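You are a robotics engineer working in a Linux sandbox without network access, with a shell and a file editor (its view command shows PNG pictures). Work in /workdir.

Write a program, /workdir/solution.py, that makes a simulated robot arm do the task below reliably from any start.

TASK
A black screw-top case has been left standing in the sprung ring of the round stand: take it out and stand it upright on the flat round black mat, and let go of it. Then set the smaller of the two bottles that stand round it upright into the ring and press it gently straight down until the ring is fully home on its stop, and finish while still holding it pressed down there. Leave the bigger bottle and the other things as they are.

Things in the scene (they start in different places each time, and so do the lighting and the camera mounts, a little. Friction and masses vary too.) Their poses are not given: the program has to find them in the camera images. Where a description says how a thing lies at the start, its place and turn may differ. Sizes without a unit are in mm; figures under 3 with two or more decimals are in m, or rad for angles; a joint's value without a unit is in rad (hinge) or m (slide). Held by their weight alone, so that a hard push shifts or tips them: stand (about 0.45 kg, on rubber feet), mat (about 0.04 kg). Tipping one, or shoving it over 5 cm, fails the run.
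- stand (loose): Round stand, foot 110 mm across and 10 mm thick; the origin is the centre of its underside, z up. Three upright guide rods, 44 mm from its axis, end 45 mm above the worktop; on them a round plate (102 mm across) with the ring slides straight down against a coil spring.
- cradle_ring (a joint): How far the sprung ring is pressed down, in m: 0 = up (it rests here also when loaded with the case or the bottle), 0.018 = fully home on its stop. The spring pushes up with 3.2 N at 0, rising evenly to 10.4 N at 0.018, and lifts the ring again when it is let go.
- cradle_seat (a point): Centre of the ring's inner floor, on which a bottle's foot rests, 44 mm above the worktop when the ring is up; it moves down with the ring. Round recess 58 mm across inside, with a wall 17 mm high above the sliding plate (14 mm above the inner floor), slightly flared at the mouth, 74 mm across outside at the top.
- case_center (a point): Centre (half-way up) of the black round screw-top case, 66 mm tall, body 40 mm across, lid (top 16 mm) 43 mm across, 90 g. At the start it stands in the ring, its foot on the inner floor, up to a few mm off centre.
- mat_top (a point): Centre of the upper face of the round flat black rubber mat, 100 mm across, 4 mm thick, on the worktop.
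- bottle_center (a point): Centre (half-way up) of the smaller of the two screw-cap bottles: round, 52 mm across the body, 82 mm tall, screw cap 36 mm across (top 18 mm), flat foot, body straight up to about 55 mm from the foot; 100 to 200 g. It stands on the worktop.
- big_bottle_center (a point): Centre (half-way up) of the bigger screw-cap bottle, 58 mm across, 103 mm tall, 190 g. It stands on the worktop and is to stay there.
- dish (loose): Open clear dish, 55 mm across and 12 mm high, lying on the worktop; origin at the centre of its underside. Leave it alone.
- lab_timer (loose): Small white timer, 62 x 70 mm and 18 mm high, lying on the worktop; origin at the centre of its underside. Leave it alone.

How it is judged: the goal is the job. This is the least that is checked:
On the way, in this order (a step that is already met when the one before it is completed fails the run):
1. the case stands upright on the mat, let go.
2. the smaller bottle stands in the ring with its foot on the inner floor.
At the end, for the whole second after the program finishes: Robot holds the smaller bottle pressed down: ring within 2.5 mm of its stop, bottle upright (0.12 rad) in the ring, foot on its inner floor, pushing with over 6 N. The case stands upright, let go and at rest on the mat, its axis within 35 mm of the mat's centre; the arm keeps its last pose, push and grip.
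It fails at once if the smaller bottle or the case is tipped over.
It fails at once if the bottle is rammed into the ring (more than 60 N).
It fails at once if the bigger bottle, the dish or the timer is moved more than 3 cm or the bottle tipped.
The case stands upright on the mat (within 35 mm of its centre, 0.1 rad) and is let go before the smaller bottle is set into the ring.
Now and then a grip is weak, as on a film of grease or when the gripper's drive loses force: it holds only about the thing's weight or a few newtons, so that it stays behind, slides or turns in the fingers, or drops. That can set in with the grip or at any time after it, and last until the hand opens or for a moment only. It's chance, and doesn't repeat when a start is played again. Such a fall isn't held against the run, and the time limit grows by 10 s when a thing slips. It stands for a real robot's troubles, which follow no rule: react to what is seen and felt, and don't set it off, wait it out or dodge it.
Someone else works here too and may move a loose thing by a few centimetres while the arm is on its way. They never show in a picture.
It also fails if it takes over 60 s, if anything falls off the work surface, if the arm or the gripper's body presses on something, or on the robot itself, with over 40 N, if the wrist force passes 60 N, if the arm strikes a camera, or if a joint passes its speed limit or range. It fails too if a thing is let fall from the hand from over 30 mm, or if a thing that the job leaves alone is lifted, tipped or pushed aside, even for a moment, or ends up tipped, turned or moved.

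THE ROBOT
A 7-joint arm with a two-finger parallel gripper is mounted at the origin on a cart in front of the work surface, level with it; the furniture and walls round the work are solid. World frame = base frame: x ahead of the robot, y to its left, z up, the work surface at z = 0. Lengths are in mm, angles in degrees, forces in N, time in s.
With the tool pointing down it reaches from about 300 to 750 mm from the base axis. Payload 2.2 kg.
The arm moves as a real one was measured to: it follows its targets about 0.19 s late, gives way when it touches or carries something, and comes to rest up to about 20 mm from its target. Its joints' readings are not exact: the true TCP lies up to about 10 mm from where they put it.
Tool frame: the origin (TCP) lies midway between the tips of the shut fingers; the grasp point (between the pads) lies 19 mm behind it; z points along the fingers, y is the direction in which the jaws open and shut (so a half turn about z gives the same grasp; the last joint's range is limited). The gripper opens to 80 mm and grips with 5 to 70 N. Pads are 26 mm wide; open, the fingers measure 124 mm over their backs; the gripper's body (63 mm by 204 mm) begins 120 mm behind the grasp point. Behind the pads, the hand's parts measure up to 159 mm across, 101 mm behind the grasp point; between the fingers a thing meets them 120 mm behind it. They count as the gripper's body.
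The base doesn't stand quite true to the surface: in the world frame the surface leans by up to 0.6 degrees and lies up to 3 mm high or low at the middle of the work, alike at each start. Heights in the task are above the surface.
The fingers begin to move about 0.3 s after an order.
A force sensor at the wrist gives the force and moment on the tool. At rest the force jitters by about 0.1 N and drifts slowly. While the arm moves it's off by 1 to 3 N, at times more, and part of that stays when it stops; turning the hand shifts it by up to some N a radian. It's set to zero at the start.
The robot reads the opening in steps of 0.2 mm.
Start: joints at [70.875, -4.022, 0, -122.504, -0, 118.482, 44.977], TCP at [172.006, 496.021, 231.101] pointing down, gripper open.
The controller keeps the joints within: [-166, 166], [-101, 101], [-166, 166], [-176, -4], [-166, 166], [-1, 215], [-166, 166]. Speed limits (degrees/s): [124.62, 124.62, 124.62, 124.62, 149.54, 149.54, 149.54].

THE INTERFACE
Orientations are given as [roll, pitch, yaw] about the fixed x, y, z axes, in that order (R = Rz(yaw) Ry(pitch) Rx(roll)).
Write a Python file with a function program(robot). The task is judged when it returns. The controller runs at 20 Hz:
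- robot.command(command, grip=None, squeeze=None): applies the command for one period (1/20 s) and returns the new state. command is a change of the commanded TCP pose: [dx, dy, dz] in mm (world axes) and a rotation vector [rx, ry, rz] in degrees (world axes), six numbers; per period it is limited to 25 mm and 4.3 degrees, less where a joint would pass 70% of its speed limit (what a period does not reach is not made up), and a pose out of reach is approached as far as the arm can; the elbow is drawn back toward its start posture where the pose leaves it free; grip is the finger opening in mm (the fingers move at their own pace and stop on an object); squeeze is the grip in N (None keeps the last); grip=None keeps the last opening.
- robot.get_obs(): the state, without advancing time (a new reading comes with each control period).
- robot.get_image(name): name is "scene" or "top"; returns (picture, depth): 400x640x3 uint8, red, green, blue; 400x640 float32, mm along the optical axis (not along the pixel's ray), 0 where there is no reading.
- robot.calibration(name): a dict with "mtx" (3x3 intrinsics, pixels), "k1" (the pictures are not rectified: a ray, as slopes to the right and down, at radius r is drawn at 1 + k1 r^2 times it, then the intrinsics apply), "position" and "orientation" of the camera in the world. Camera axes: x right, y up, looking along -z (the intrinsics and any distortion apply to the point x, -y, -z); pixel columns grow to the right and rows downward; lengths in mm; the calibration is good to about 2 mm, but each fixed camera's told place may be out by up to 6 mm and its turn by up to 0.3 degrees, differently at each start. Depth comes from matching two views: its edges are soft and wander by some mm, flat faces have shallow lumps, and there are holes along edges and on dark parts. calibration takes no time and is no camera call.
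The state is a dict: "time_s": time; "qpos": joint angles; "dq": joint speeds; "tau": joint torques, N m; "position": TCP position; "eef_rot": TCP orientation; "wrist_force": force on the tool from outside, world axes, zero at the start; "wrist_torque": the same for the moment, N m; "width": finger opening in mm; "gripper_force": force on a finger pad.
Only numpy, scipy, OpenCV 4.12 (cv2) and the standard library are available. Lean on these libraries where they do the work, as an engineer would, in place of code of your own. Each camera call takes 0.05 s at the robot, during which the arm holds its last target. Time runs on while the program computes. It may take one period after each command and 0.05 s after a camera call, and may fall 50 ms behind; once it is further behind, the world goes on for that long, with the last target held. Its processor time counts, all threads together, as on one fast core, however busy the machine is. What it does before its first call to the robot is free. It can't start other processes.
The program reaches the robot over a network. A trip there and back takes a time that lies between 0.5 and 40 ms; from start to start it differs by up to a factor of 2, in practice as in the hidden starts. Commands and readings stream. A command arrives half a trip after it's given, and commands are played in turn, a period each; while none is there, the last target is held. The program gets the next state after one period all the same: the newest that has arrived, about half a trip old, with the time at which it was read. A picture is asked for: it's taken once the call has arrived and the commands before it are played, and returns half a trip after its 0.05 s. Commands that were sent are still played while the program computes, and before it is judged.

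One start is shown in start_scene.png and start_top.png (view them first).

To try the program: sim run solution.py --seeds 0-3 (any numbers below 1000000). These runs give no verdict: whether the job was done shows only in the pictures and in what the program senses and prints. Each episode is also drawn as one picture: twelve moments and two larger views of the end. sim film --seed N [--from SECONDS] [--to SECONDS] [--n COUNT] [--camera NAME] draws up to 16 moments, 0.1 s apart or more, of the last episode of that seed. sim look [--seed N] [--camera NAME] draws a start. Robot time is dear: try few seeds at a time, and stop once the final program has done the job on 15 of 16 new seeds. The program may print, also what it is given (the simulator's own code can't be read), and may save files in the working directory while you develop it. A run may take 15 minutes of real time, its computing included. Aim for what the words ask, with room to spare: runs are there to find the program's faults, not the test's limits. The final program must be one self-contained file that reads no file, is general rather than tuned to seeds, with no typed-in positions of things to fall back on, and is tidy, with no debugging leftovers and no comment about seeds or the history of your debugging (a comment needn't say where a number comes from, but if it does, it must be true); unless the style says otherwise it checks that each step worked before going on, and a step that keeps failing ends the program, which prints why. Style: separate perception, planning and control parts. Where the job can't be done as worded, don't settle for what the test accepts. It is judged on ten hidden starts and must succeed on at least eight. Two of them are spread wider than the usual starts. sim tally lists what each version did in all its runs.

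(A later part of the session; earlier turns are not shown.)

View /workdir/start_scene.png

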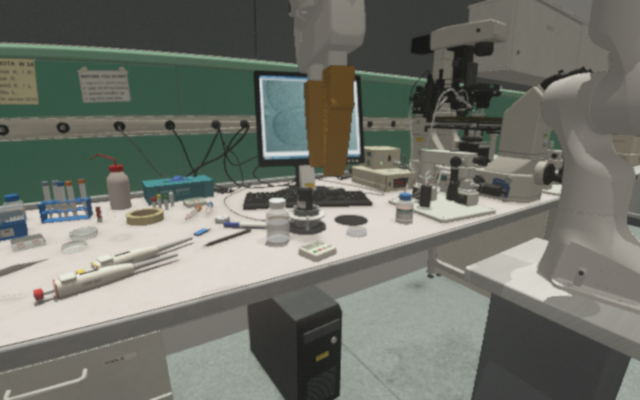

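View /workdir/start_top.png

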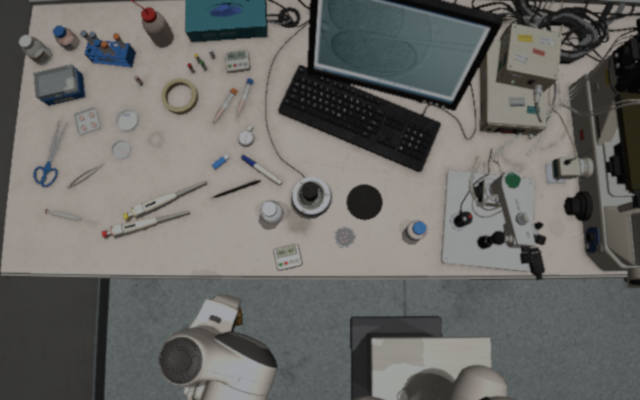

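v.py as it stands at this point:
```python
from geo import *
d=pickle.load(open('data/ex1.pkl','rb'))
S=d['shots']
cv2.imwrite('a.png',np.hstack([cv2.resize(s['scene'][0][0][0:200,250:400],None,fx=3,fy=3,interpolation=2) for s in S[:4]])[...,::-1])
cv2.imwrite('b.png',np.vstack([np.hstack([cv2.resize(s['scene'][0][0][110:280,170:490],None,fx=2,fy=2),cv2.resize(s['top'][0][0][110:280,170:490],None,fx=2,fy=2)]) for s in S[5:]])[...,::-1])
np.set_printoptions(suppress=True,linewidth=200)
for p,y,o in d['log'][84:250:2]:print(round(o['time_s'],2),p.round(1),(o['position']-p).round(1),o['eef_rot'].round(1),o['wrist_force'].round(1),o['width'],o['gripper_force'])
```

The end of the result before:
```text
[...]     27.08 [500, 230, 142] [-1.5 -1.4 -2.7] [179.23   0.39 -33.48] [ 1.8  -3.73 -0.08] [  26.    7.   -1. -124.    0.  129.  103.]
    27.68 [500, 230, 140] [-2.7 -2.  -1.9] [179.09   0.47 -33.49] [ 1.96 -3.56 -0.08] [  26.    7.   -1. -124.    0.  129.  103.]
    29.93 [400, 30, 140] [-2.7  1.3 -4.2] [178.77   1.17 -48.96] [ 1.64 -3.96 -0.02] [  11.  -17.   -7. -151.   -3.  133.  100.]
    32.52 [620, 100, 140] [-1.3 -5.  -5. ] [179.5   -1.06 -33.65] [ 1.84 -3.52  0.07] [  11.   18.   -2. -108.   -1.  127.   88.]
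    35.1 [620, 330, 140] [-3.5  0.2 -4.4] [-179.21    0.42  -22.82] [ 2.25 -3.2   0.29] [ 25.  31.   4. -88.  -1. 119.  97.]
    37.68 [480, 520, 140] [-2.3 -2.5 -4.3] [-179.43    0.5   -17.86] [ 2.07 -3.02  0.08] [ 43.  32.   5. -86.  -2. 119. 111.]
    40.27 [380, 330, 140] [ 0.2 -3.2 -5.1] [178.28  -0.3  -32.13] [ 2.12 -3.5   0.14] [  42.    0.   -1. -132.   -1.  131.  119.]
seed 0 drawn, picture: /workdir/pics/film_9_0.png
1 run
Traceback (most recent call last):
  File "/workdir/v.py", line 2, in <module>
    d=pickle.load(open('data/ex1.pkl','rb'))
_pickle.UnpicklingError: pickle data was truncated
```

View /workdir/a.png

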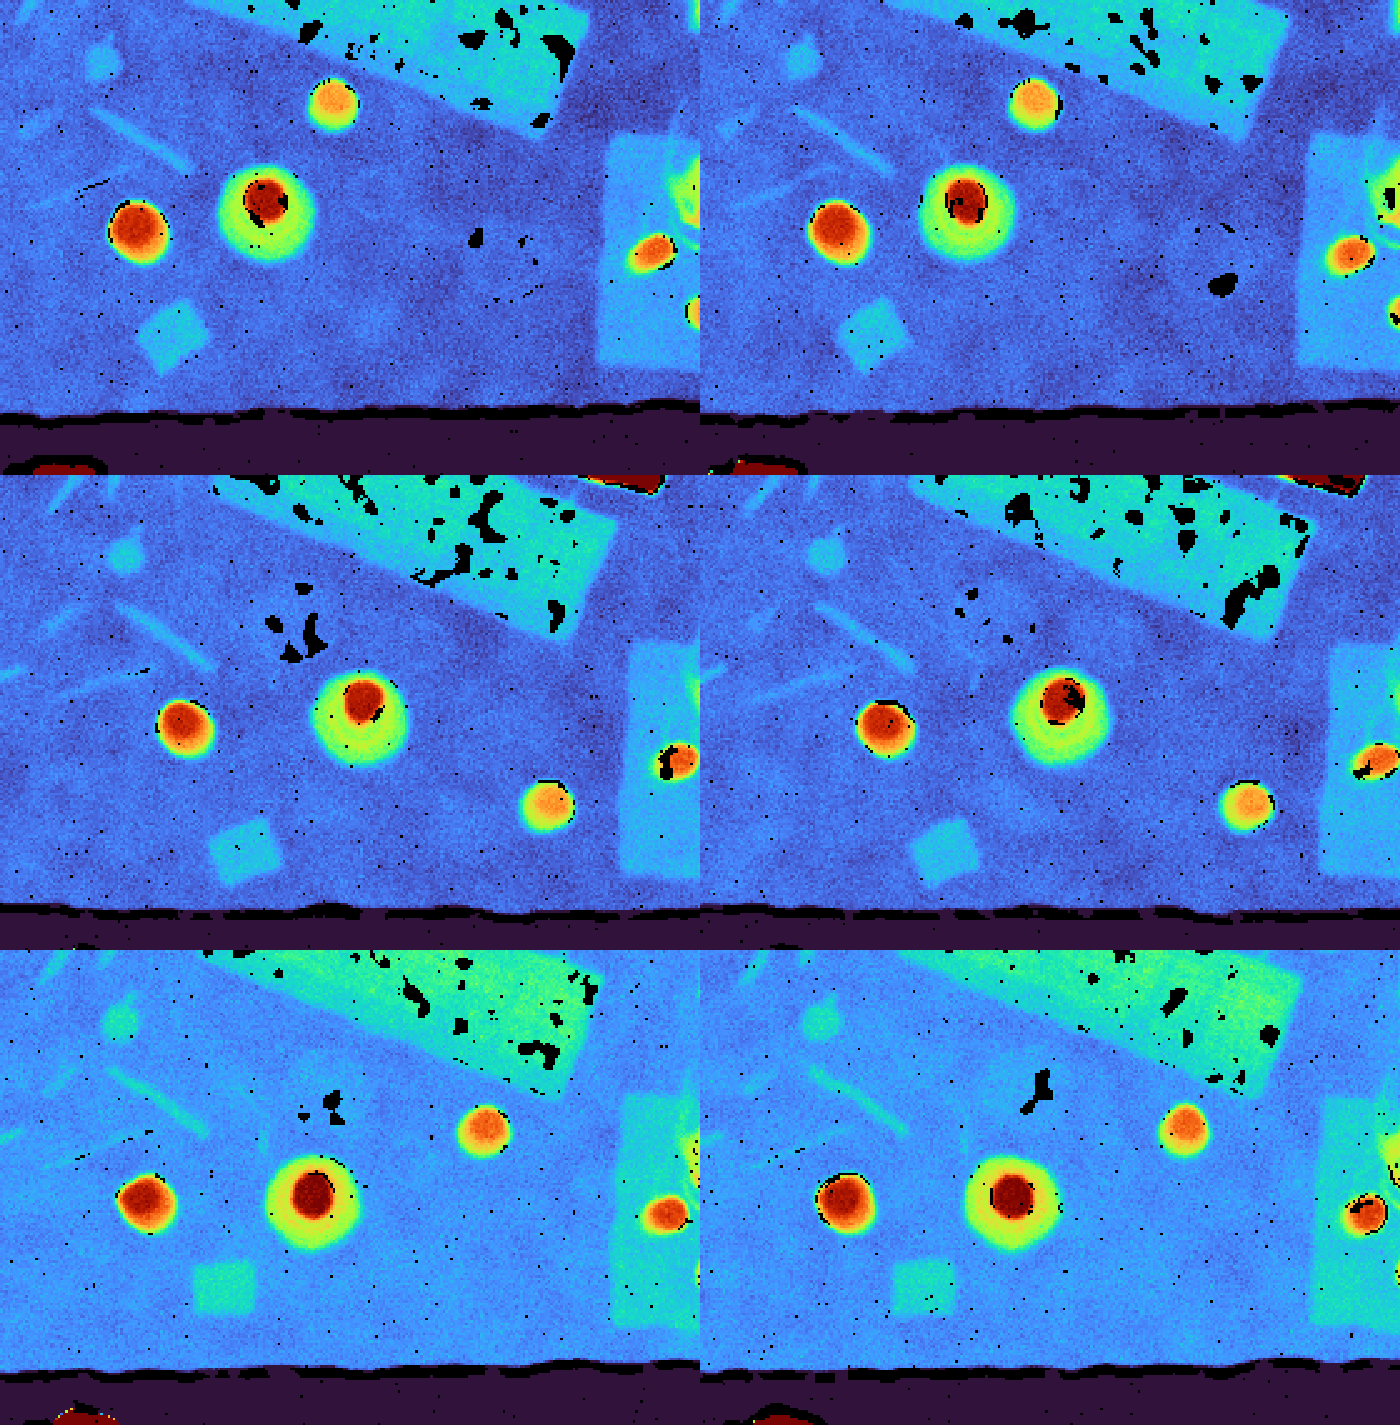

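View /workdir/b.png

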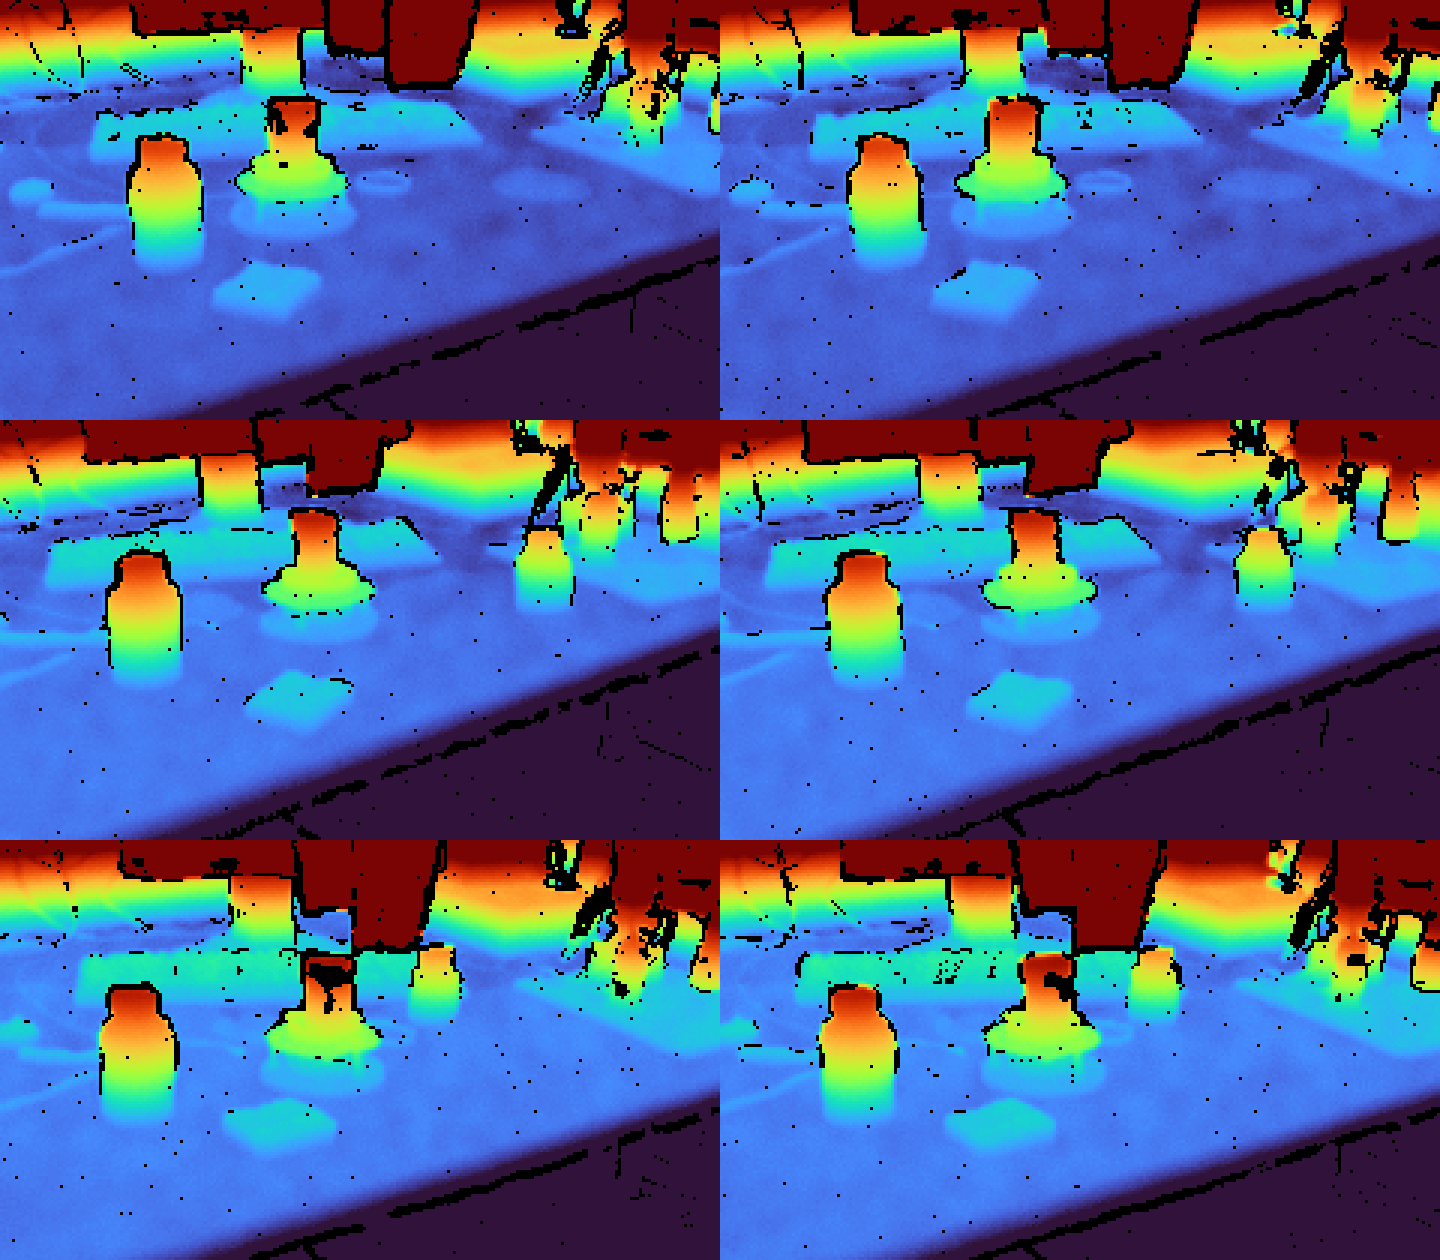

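```bash
cd /workdir; ls -l data/ex1.pkl; cat > fix.py <<'E'
import pickle
u=pickle._Unpickler(open('data/ex1.pkl','rb'))
try:u.load()
except Exception as e:print(repr(e))
m=u.metastack
d=dict(zip(m[1][::2],m[1][1::2]));d['shots']=[s for s in m[2] if s]
print(d.keys(),len(d['shots']));pickle.dump(d,open('data/ex1b.pkl','wb'))
E
python3 fix.py; sed -i s/ex1.pkl/ex1b.pkl/ v.py; python3 v.py
```

View /workdir/a.png

View /workdir/b.png

```text
-rw-r--r-- 1 agent agent 67108864 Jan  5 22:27 data/ex1.pkl
EOFError()
dict_keys(['top_cal', 'scene_cal', 'log', 'shots']) 9
4.9 [172. 496. 260.] [ 2.7  0.8 -8.7] [-179.9   -0.1  -32.5] [ 1.9 -3.5 -0.2] 80.47200000000001 0.0
5.33 [172. 496. 260.] [ 2.7  0.8 -8.7] [-179.9   -0.1  -32.5] [ 1.8 -3.6 -0. ] 80.47200000000001 0.0
5.43 [172. 496. 260.] [ 2.7  0.8 -8.7] [-179.9   -0.1  -32.5] [ 1.9 -3.5 -0.2] 80.47200000000001 0.0
5.53 [172. 496. 260.] [ 2.7  0.8 -8.7] [-179.9   -0.1  -32.5] [ 1.9 -3.6 -0.3] 80.47200000000001 0.0
5.63 [172. 496. 260.] [ 2.7  0.8 -8.7] [-179.9   -0.1  -32.5] [ 1.8 -3.6 -0. ] 80.136 0.0
5.73 [172. 496. 260.] [ 2.7  0.8 -8.7] [-179.9   -0.1  -32.5] [ 1.9 -3.6  0.1] 72.74399999999999 0.0
5.83 [172. 496. 260.] [ 2.7  0.8 -8.7] [-179.9   -0.1  -32.5] [ 1.9 -3.6 -0.2] 63.168 0.0
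5.93 [172. 496. 260.] [ 2.7  0.8 -8.7] [-179.9   -0.1  -32.5] [ 1.9 -3.4 -0.2] 53.256 0.0
6.03 [172. 496. 260.] [ 2.7  0.8 -8.7] [-179.9   -0.1  -32.5] [ 1.9 -3.6 -0.1] 43.344 0.0
6.13 [172. 496. 260.] [ 2.7  0.8 -8.7] [-179.9   -0.1  -32.5] [ 1.8 -3.6 -0.1] 40.488 0.0
6.23 [172. 496. 260.] [ 2.7  0.8 -8.7] [-179.9   -0.1  -32.5] [ 1.8 -3.6  0. ] 39.984 0.0
6.33 [172. 496. 260.] [ 2.7  0.8 -8.7] [-179.9   -0.1  -32.5] [ 1.9 -3.6 -0.2] 39.984 0.0
6.43 [172. 496. 260.] [ 2.7  0.8 -8.7] [-179.9   -0.1  -32.5] [ 1.8 -3.6 -0. ] 39.984 0.0
6.53 [172. 496. 260.] [ 2.7  0.8 -8.7] [-179.9   -0.1  -32.5] [ 1.9 -3.6 -0. ] 39.984 0.0
6.97 [172. 496. 260.] [ 2.7  0.8 -8.7] [-179.9   -0.1  -32.5] [ 1.7 -3.6 -0.1] 39.984 0.0
7.07 [172. 496. 260.] [ 2.7  0.8 -8.7] [-179.9   -0.1  -32.5] [ 1.9 -3.6 -0. ] 39.984 0.0
7.17 [172. 496. 260.] [ 2.7  0.8 -8.7] [-179.9   -0.1  -32.5] [ 1.9 -3.5 -0.1] 39.984 0.0
7.27 [172. 496. 260.] [ 2.7  0.8 -8.7] [-179.9   -0.1  -32.5] [ 1.6 -3.6 -0.2] 43.344 0.0
7.37 [172. 496. 260.] [ 2.7  0.8 -8.7] [-179.9   -0.1  -32.5] [ 1.8 -3.4 -0.2] 52.416 0.0
7.47 [172. 496. 260.] [ 2.7  0.8 -8.7] [-179.9   -0.1  -32.5] [ 1.9 -3.7 -0. ] 62.327999999999996 0.0
7.57 [172. 496. 260.] [ 2.7  0.8 -8.7] [-179.9   -0.1  -32.5] [ 1.9 -3.6 -0. ] 72.24 0.0
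7.67 [172. 496. 260.] [ 2.7  0.8 -8.7] [-179.9   -0.1  -32.5] [ 1.9 -3.5 -0.3] 78.96000000000001 0.0
7.77 [172. 496. 260.] [ 2.7  0.8 -8.7] [-179.9   -0.1  -32.5] [ 1.9 -3.6 -0.1] 79.8 0.0
7.87 [172. 496. 260.] [ 2.7  0.8 -8.7] [-179.9   -0.1  -32.5] [ 1.9 -3.6 -0.1] 79.968 0.0
7.97 [172. 496. 260.] [ 2.7  0.8 -8.7] [-179.9   -0.1  -32.5] [ 1.8 -3.6 -0.2] 79.968 0.0
8.07 [172. 496. 260.] [ 2.7  0.8 -8.7] [-179.9   -0.1  -32.5] [ 1.8 -3.6 -0.1] 79.968 0.0
8.17 [172. 496. 260.] [ 2.6  0.8 -8.7] [-179.9   -0.1  -32.5] [ 1.8 -3.6 -0.1] 79.968 0.0
8.27 [173.2 495.  259.8] [ 1.5  1.8 -8.6] [-179.9   -0.1  -32.5] [ 1.9 -3.4 -0.1] 79.968 0.0
8.37 [177.3 491.7 259.4] [-2.4  5.  -8.1] [-179.9   -0.1  -32.5] [ 1.7 -3.7 -0.2] 79.968 0.0
8.47 [185.3 485.2 258.4] [-9.5 11.  -7.1] [-179.9   -0.1  -32.6] [ 1.2 -3.5  0. ] 79.968 0.0
8.57 [197.9 475.  256.8] [-19.1  19.9  -5.7] [-180.    -0.1  -33. ] [ 1.6 -3.4 -0.4] 79.968 0.0
8.67 [215.2 461.  254.7] [-30.1  30.8  -3.7] [180.   -0.  -33.5] [ 1.1 -3.5 -0.3] 79.968 0.0
8.77 [236.8 443.4 252.1] [-41.1  40.9  -2.2] [179.8   0.  -33.7] [ 1.9 -2.7 -0.1] 79.968 0.0
8.87 [262.3 422.8 249. ] [-50.3  48.7  -1. ] [179.5   0.1 -33.8] [ 0.3 -2.8 -0.8] 79.968 0.0
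8.97 [290.6 399.8 245.5] [-57.1  53.7   0.3] [179.1   0.2 -34. ] [ 0.5 -4.1  1.1] 79.968 0.0
9.07 [320.7 375.4 241.9] [-61.4  55.9   1.7] [178.8   0.2 -34.1] [ 0.6 -3.7  0.3] 79.968 0.0
9.17 [351.3 350.6 238.1] [-63.8  55.5   2.9] [178.5   0.3 -34.2] [ 1.9 -3.7 -0.3] 79.968 0.0
9.27 [381.4 326.2 234.5] [-64.1  53.9   3.6] [178.4   0.4 -34.3] [ 2.7 -3.8 -0. ] 79.968 0.0
9.37 [409.7 303.2 231. ] [-62.8  50.3   4.3] [178.6   0.6 -34.3] [ 2.  -3.5 -0.1] 79.968 0.0
9.47 [435.2 282.6 227.9] [-60.5  44.5   5.3] [178.9   0.8 -34.3] [ 2.3 -4.4  0.8] 79.968 0.0
9.57 [456.8 265.  225.3] [-56.9  36.7   4.6] [179.2   0.9 -34.3] [ 2.8 -4.6  0.1] 79.968 0.0
9.67 [474.1 251.  223.2] [-51.1  27.4   3.1] [179.3   0.8 -34.2] [ 2.6 -4.9  0.7] 79.968 0.0
9.77 [486.7 240.8 221.6] [-42.8  18.1   1.8] [179.3   0.5 -34.1] [ 2.2 -3.8 -0. ] 79.968 0.0
9.87 [494.7 234.3 220.6] [-33.    9.1   0.4] [179.1   0.2 -34. ] [ 2.  -4.4 -0.2] 79.968 0.0
9.97 [498.8 231.  220.2] [-23.4   1.5  -1.1] [178.9  -0.1 -33.8] [ 1.3 -3.8 -0.8] 79.968 0.0
10.07 [500. 230. 220.] [-15.1  -4.1  -2.6] [178.7  -0.2 -33.8] [ 2.4 -3.6 -0.5] 79.968 0.0
10.17 [500. 230. 220.] [-9.4 -7.6 -3.9] [178.7  -0.2 -33.8] [ 2.  -3.4 -0.1] 79.968 0.0
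10.27 [500. 230. 220.] [-6.6 -8.9 -4.5] [178.6  -0.3 -33.7] [ 1.9 -3.8 -0.3] 79.968 0.0
10.37 [500. 230. 220.] [-5.9 -8.4 -4.5] [178.6  -0.3 -33.7] [ 1.8 -3.9 -0.1] 79.968 0.0
10.47 [500. 230. 220.] [-6.1 -7.5 -4.3] [178.7  -0.3 -33.6] [ 2.1 -3.4  0.1] 79.968 0.0
10.57 [500. 230. 220.] [-6.2 -6.9 -4.2] [178.7  -0.3 -33.5] [ 1.7 -3.8  0. ] 79.968 0.0
10.67 [500. 230. 220.] [-6.2 -6.8 -4.2] [178.7  -0.3 -33.5] [ 2.  -3.6  0.1] 79.968 0.0
10.77 [500. 230. 220.] [-6.2 -6.9 -4.2] [178.7  -0.3 -33.5] [ 1.8 -3.6  0.2] 79.968 0.0
10.87 [500. 230. 220.] [-6.1 -7.  -4.2] [178.7  -0.3 -33.6] [ 1.9 -3.7  0. ] 79.968 0.0
11.3 [500.  230.  219.3] [-6.  -7.1 -3.5] [178.7  -0.3 -33.6] [ 1.9 -3.7  0.1] 79.968 0.0
11.4 [500.  230.  215.4] [-6.1 -7.   0.4] [178.7  -0.3 -33.6] [ 1.7 -3.8  0.2] 79.968 0.0
11.5 [500. 230. 207.] [-6.2 -6.9  8.6] [178.7  -0.3 -33.5] [ 1.7 -3.6 -0.1] 79.968 0.0
11.6 [500.  230.  194.6] [-5.8 -6.8 19.4] [178.6  -0.3 -33.6] [ 1.5 -3.7  0.6] 79.968 0.0
11.7 [500. 230. 180.] [-4.2 -6.1 28.9] [178.7  -0.4 -33.6] [ 1.7 -4.1  1.2] 79.968 0.0
11.8 [500.  230.  165.4] [-3.  -5.5 33.2] [178.7  -0.4 -33.6] [ 1.8 -3.6  1.2] 79.968 0.0
11.9 [500. 230. 153.] [-2.6 -5.3 31. ] [178.7  -0.4 -33.6] [ 2.4 -4.1  0.3] 79.968 0.0
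12.0 [500.  230.  144.6] [-2.7 -5.4 23.5] [178.6  -0.4 -33.6] [ 2.2 -4.2 -0.6] 79.968 0.0
12.1 [500.  230.  140.7] [-3.  -5.7 13.1] [178.4  -0.3 -33.6] [ 1.9 -3.7 -0.9] 79.968 0.0
12.2 [500. 230. 140.] [-3.2 -6.   3.3] [178.3  -0.3 -33.6] [ 2.  -4.1 -0.1] 79.968 0.0
12.3 [500. 230. 140.] [-3.3 -6.2 -2.4] [178.2  -0.3 -33.6] [ 1.6 -3.4 -0.8] 79.968 0.0
12.4 [500. 230. 140.] [-3.1 -6.1 -3.8] [178.2  -0.3 -33.6] [ 1.7 -3.5 -0.2] 79.968 0.0
12.5 [500. 230. 140.] [-2.8 -5.9 -3.8] [178.2  -0.3 -33.6] [ 1.9 -3.5  0.4] 79.968 0.0
12.6 [500. 230. 140.] [-2.7 -5.8 -3.8] [178.3  -0.2 -33.6] [ 2.1 -3.6  0.1] 79.968 0.0
12.7 [500. 230. 140.] [-2.8 -5.7 -3.8] [178.3  -0.2 -33.6] [ 2.  -3.6  0.2] 79.968 0.0
12.8 [500. 230. 140.] [-2.8 -5.6 -3.9] [178.3  -0.2 -33.6] [ 1.9 -3.5  0.2] 79.968 0.0
12.9 [500. 230. 140.] [-2.9 -5.4 -4. ] [178.3  -0.1 -33.6] [ 1.9 -3.5  0.2] 79.968 0.0
13.33 [501. 230. 140.] [-3.9 -5.3 -4.1] [178.4  -0.1 -33.6] [ 1.9 -3.6  0. ] 79.968 0.0
13.43 [502. 230. 140.] [-4.9 -5.2 -4.1] [178.4  -0.1 -33.6] [ 1.7 -3.5  0.2] 79.968 0.0
13.53 [502. 230. 140.] [-4.8 -5.3 -4.1] [178.4  -0.1 -33.6] [ 2.  -3.4 -0. ] 79.968 0.0
13.63 [502. 230. 140.] [-4.6 -5.4 -4. ] [178.4  -0.1 -33.6] [ 1.9 -3.6  0.2] 79.968 0.0
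13.73 [502. 230. 140.] [-4.5 -5.6 -4.1] [178.4  -0.  -33.7] [ 2.  -3.6  0.3] 79.968 0.0
13.83 [502. 230. 140.] [-4.5 -5.5 -4.1] [178.4  -0.  -33.7] [ 1.7 -3.7  0.1] 79.968 0.0
13.93 [503. 230. 140.] [-5.6 -5.4 -4.1] [178.5   0.  -33.7] [ 1.9 -3.5  0.3] 79.968 0.0
14.03 [504. 230. 140.] [-6.6 -5.3 -4.1] [178.5   0.  -33.7] [ 1.8 -3.5  0.2] 79.968 0.0
14.13 [504. 230. 140.] [-6.5 -5.3 -4.2] [178.5   0.  -33.7] [ 2.  -3.6  0. ] 79.968 0.0
14.23 [504. 230. 140.] [-6.2 -5.6 -4.2] [178.5   0.1 -33.7] [ 1.9 -3.7  0.2] 79.968 0.0
14.33 [504. 230. 140.] [-6.2 -5.7 -4.2] [178.5   0.1 -33.7] [ 1.9 -3.6  0.1] 79.968 0.0
14.43 [504. 230. 140.] [-6.2 -5.7 -4.2] [178.6   0.1 -33.7] [ 1.9 -3.8 -0.1] 79.968 0.0
```

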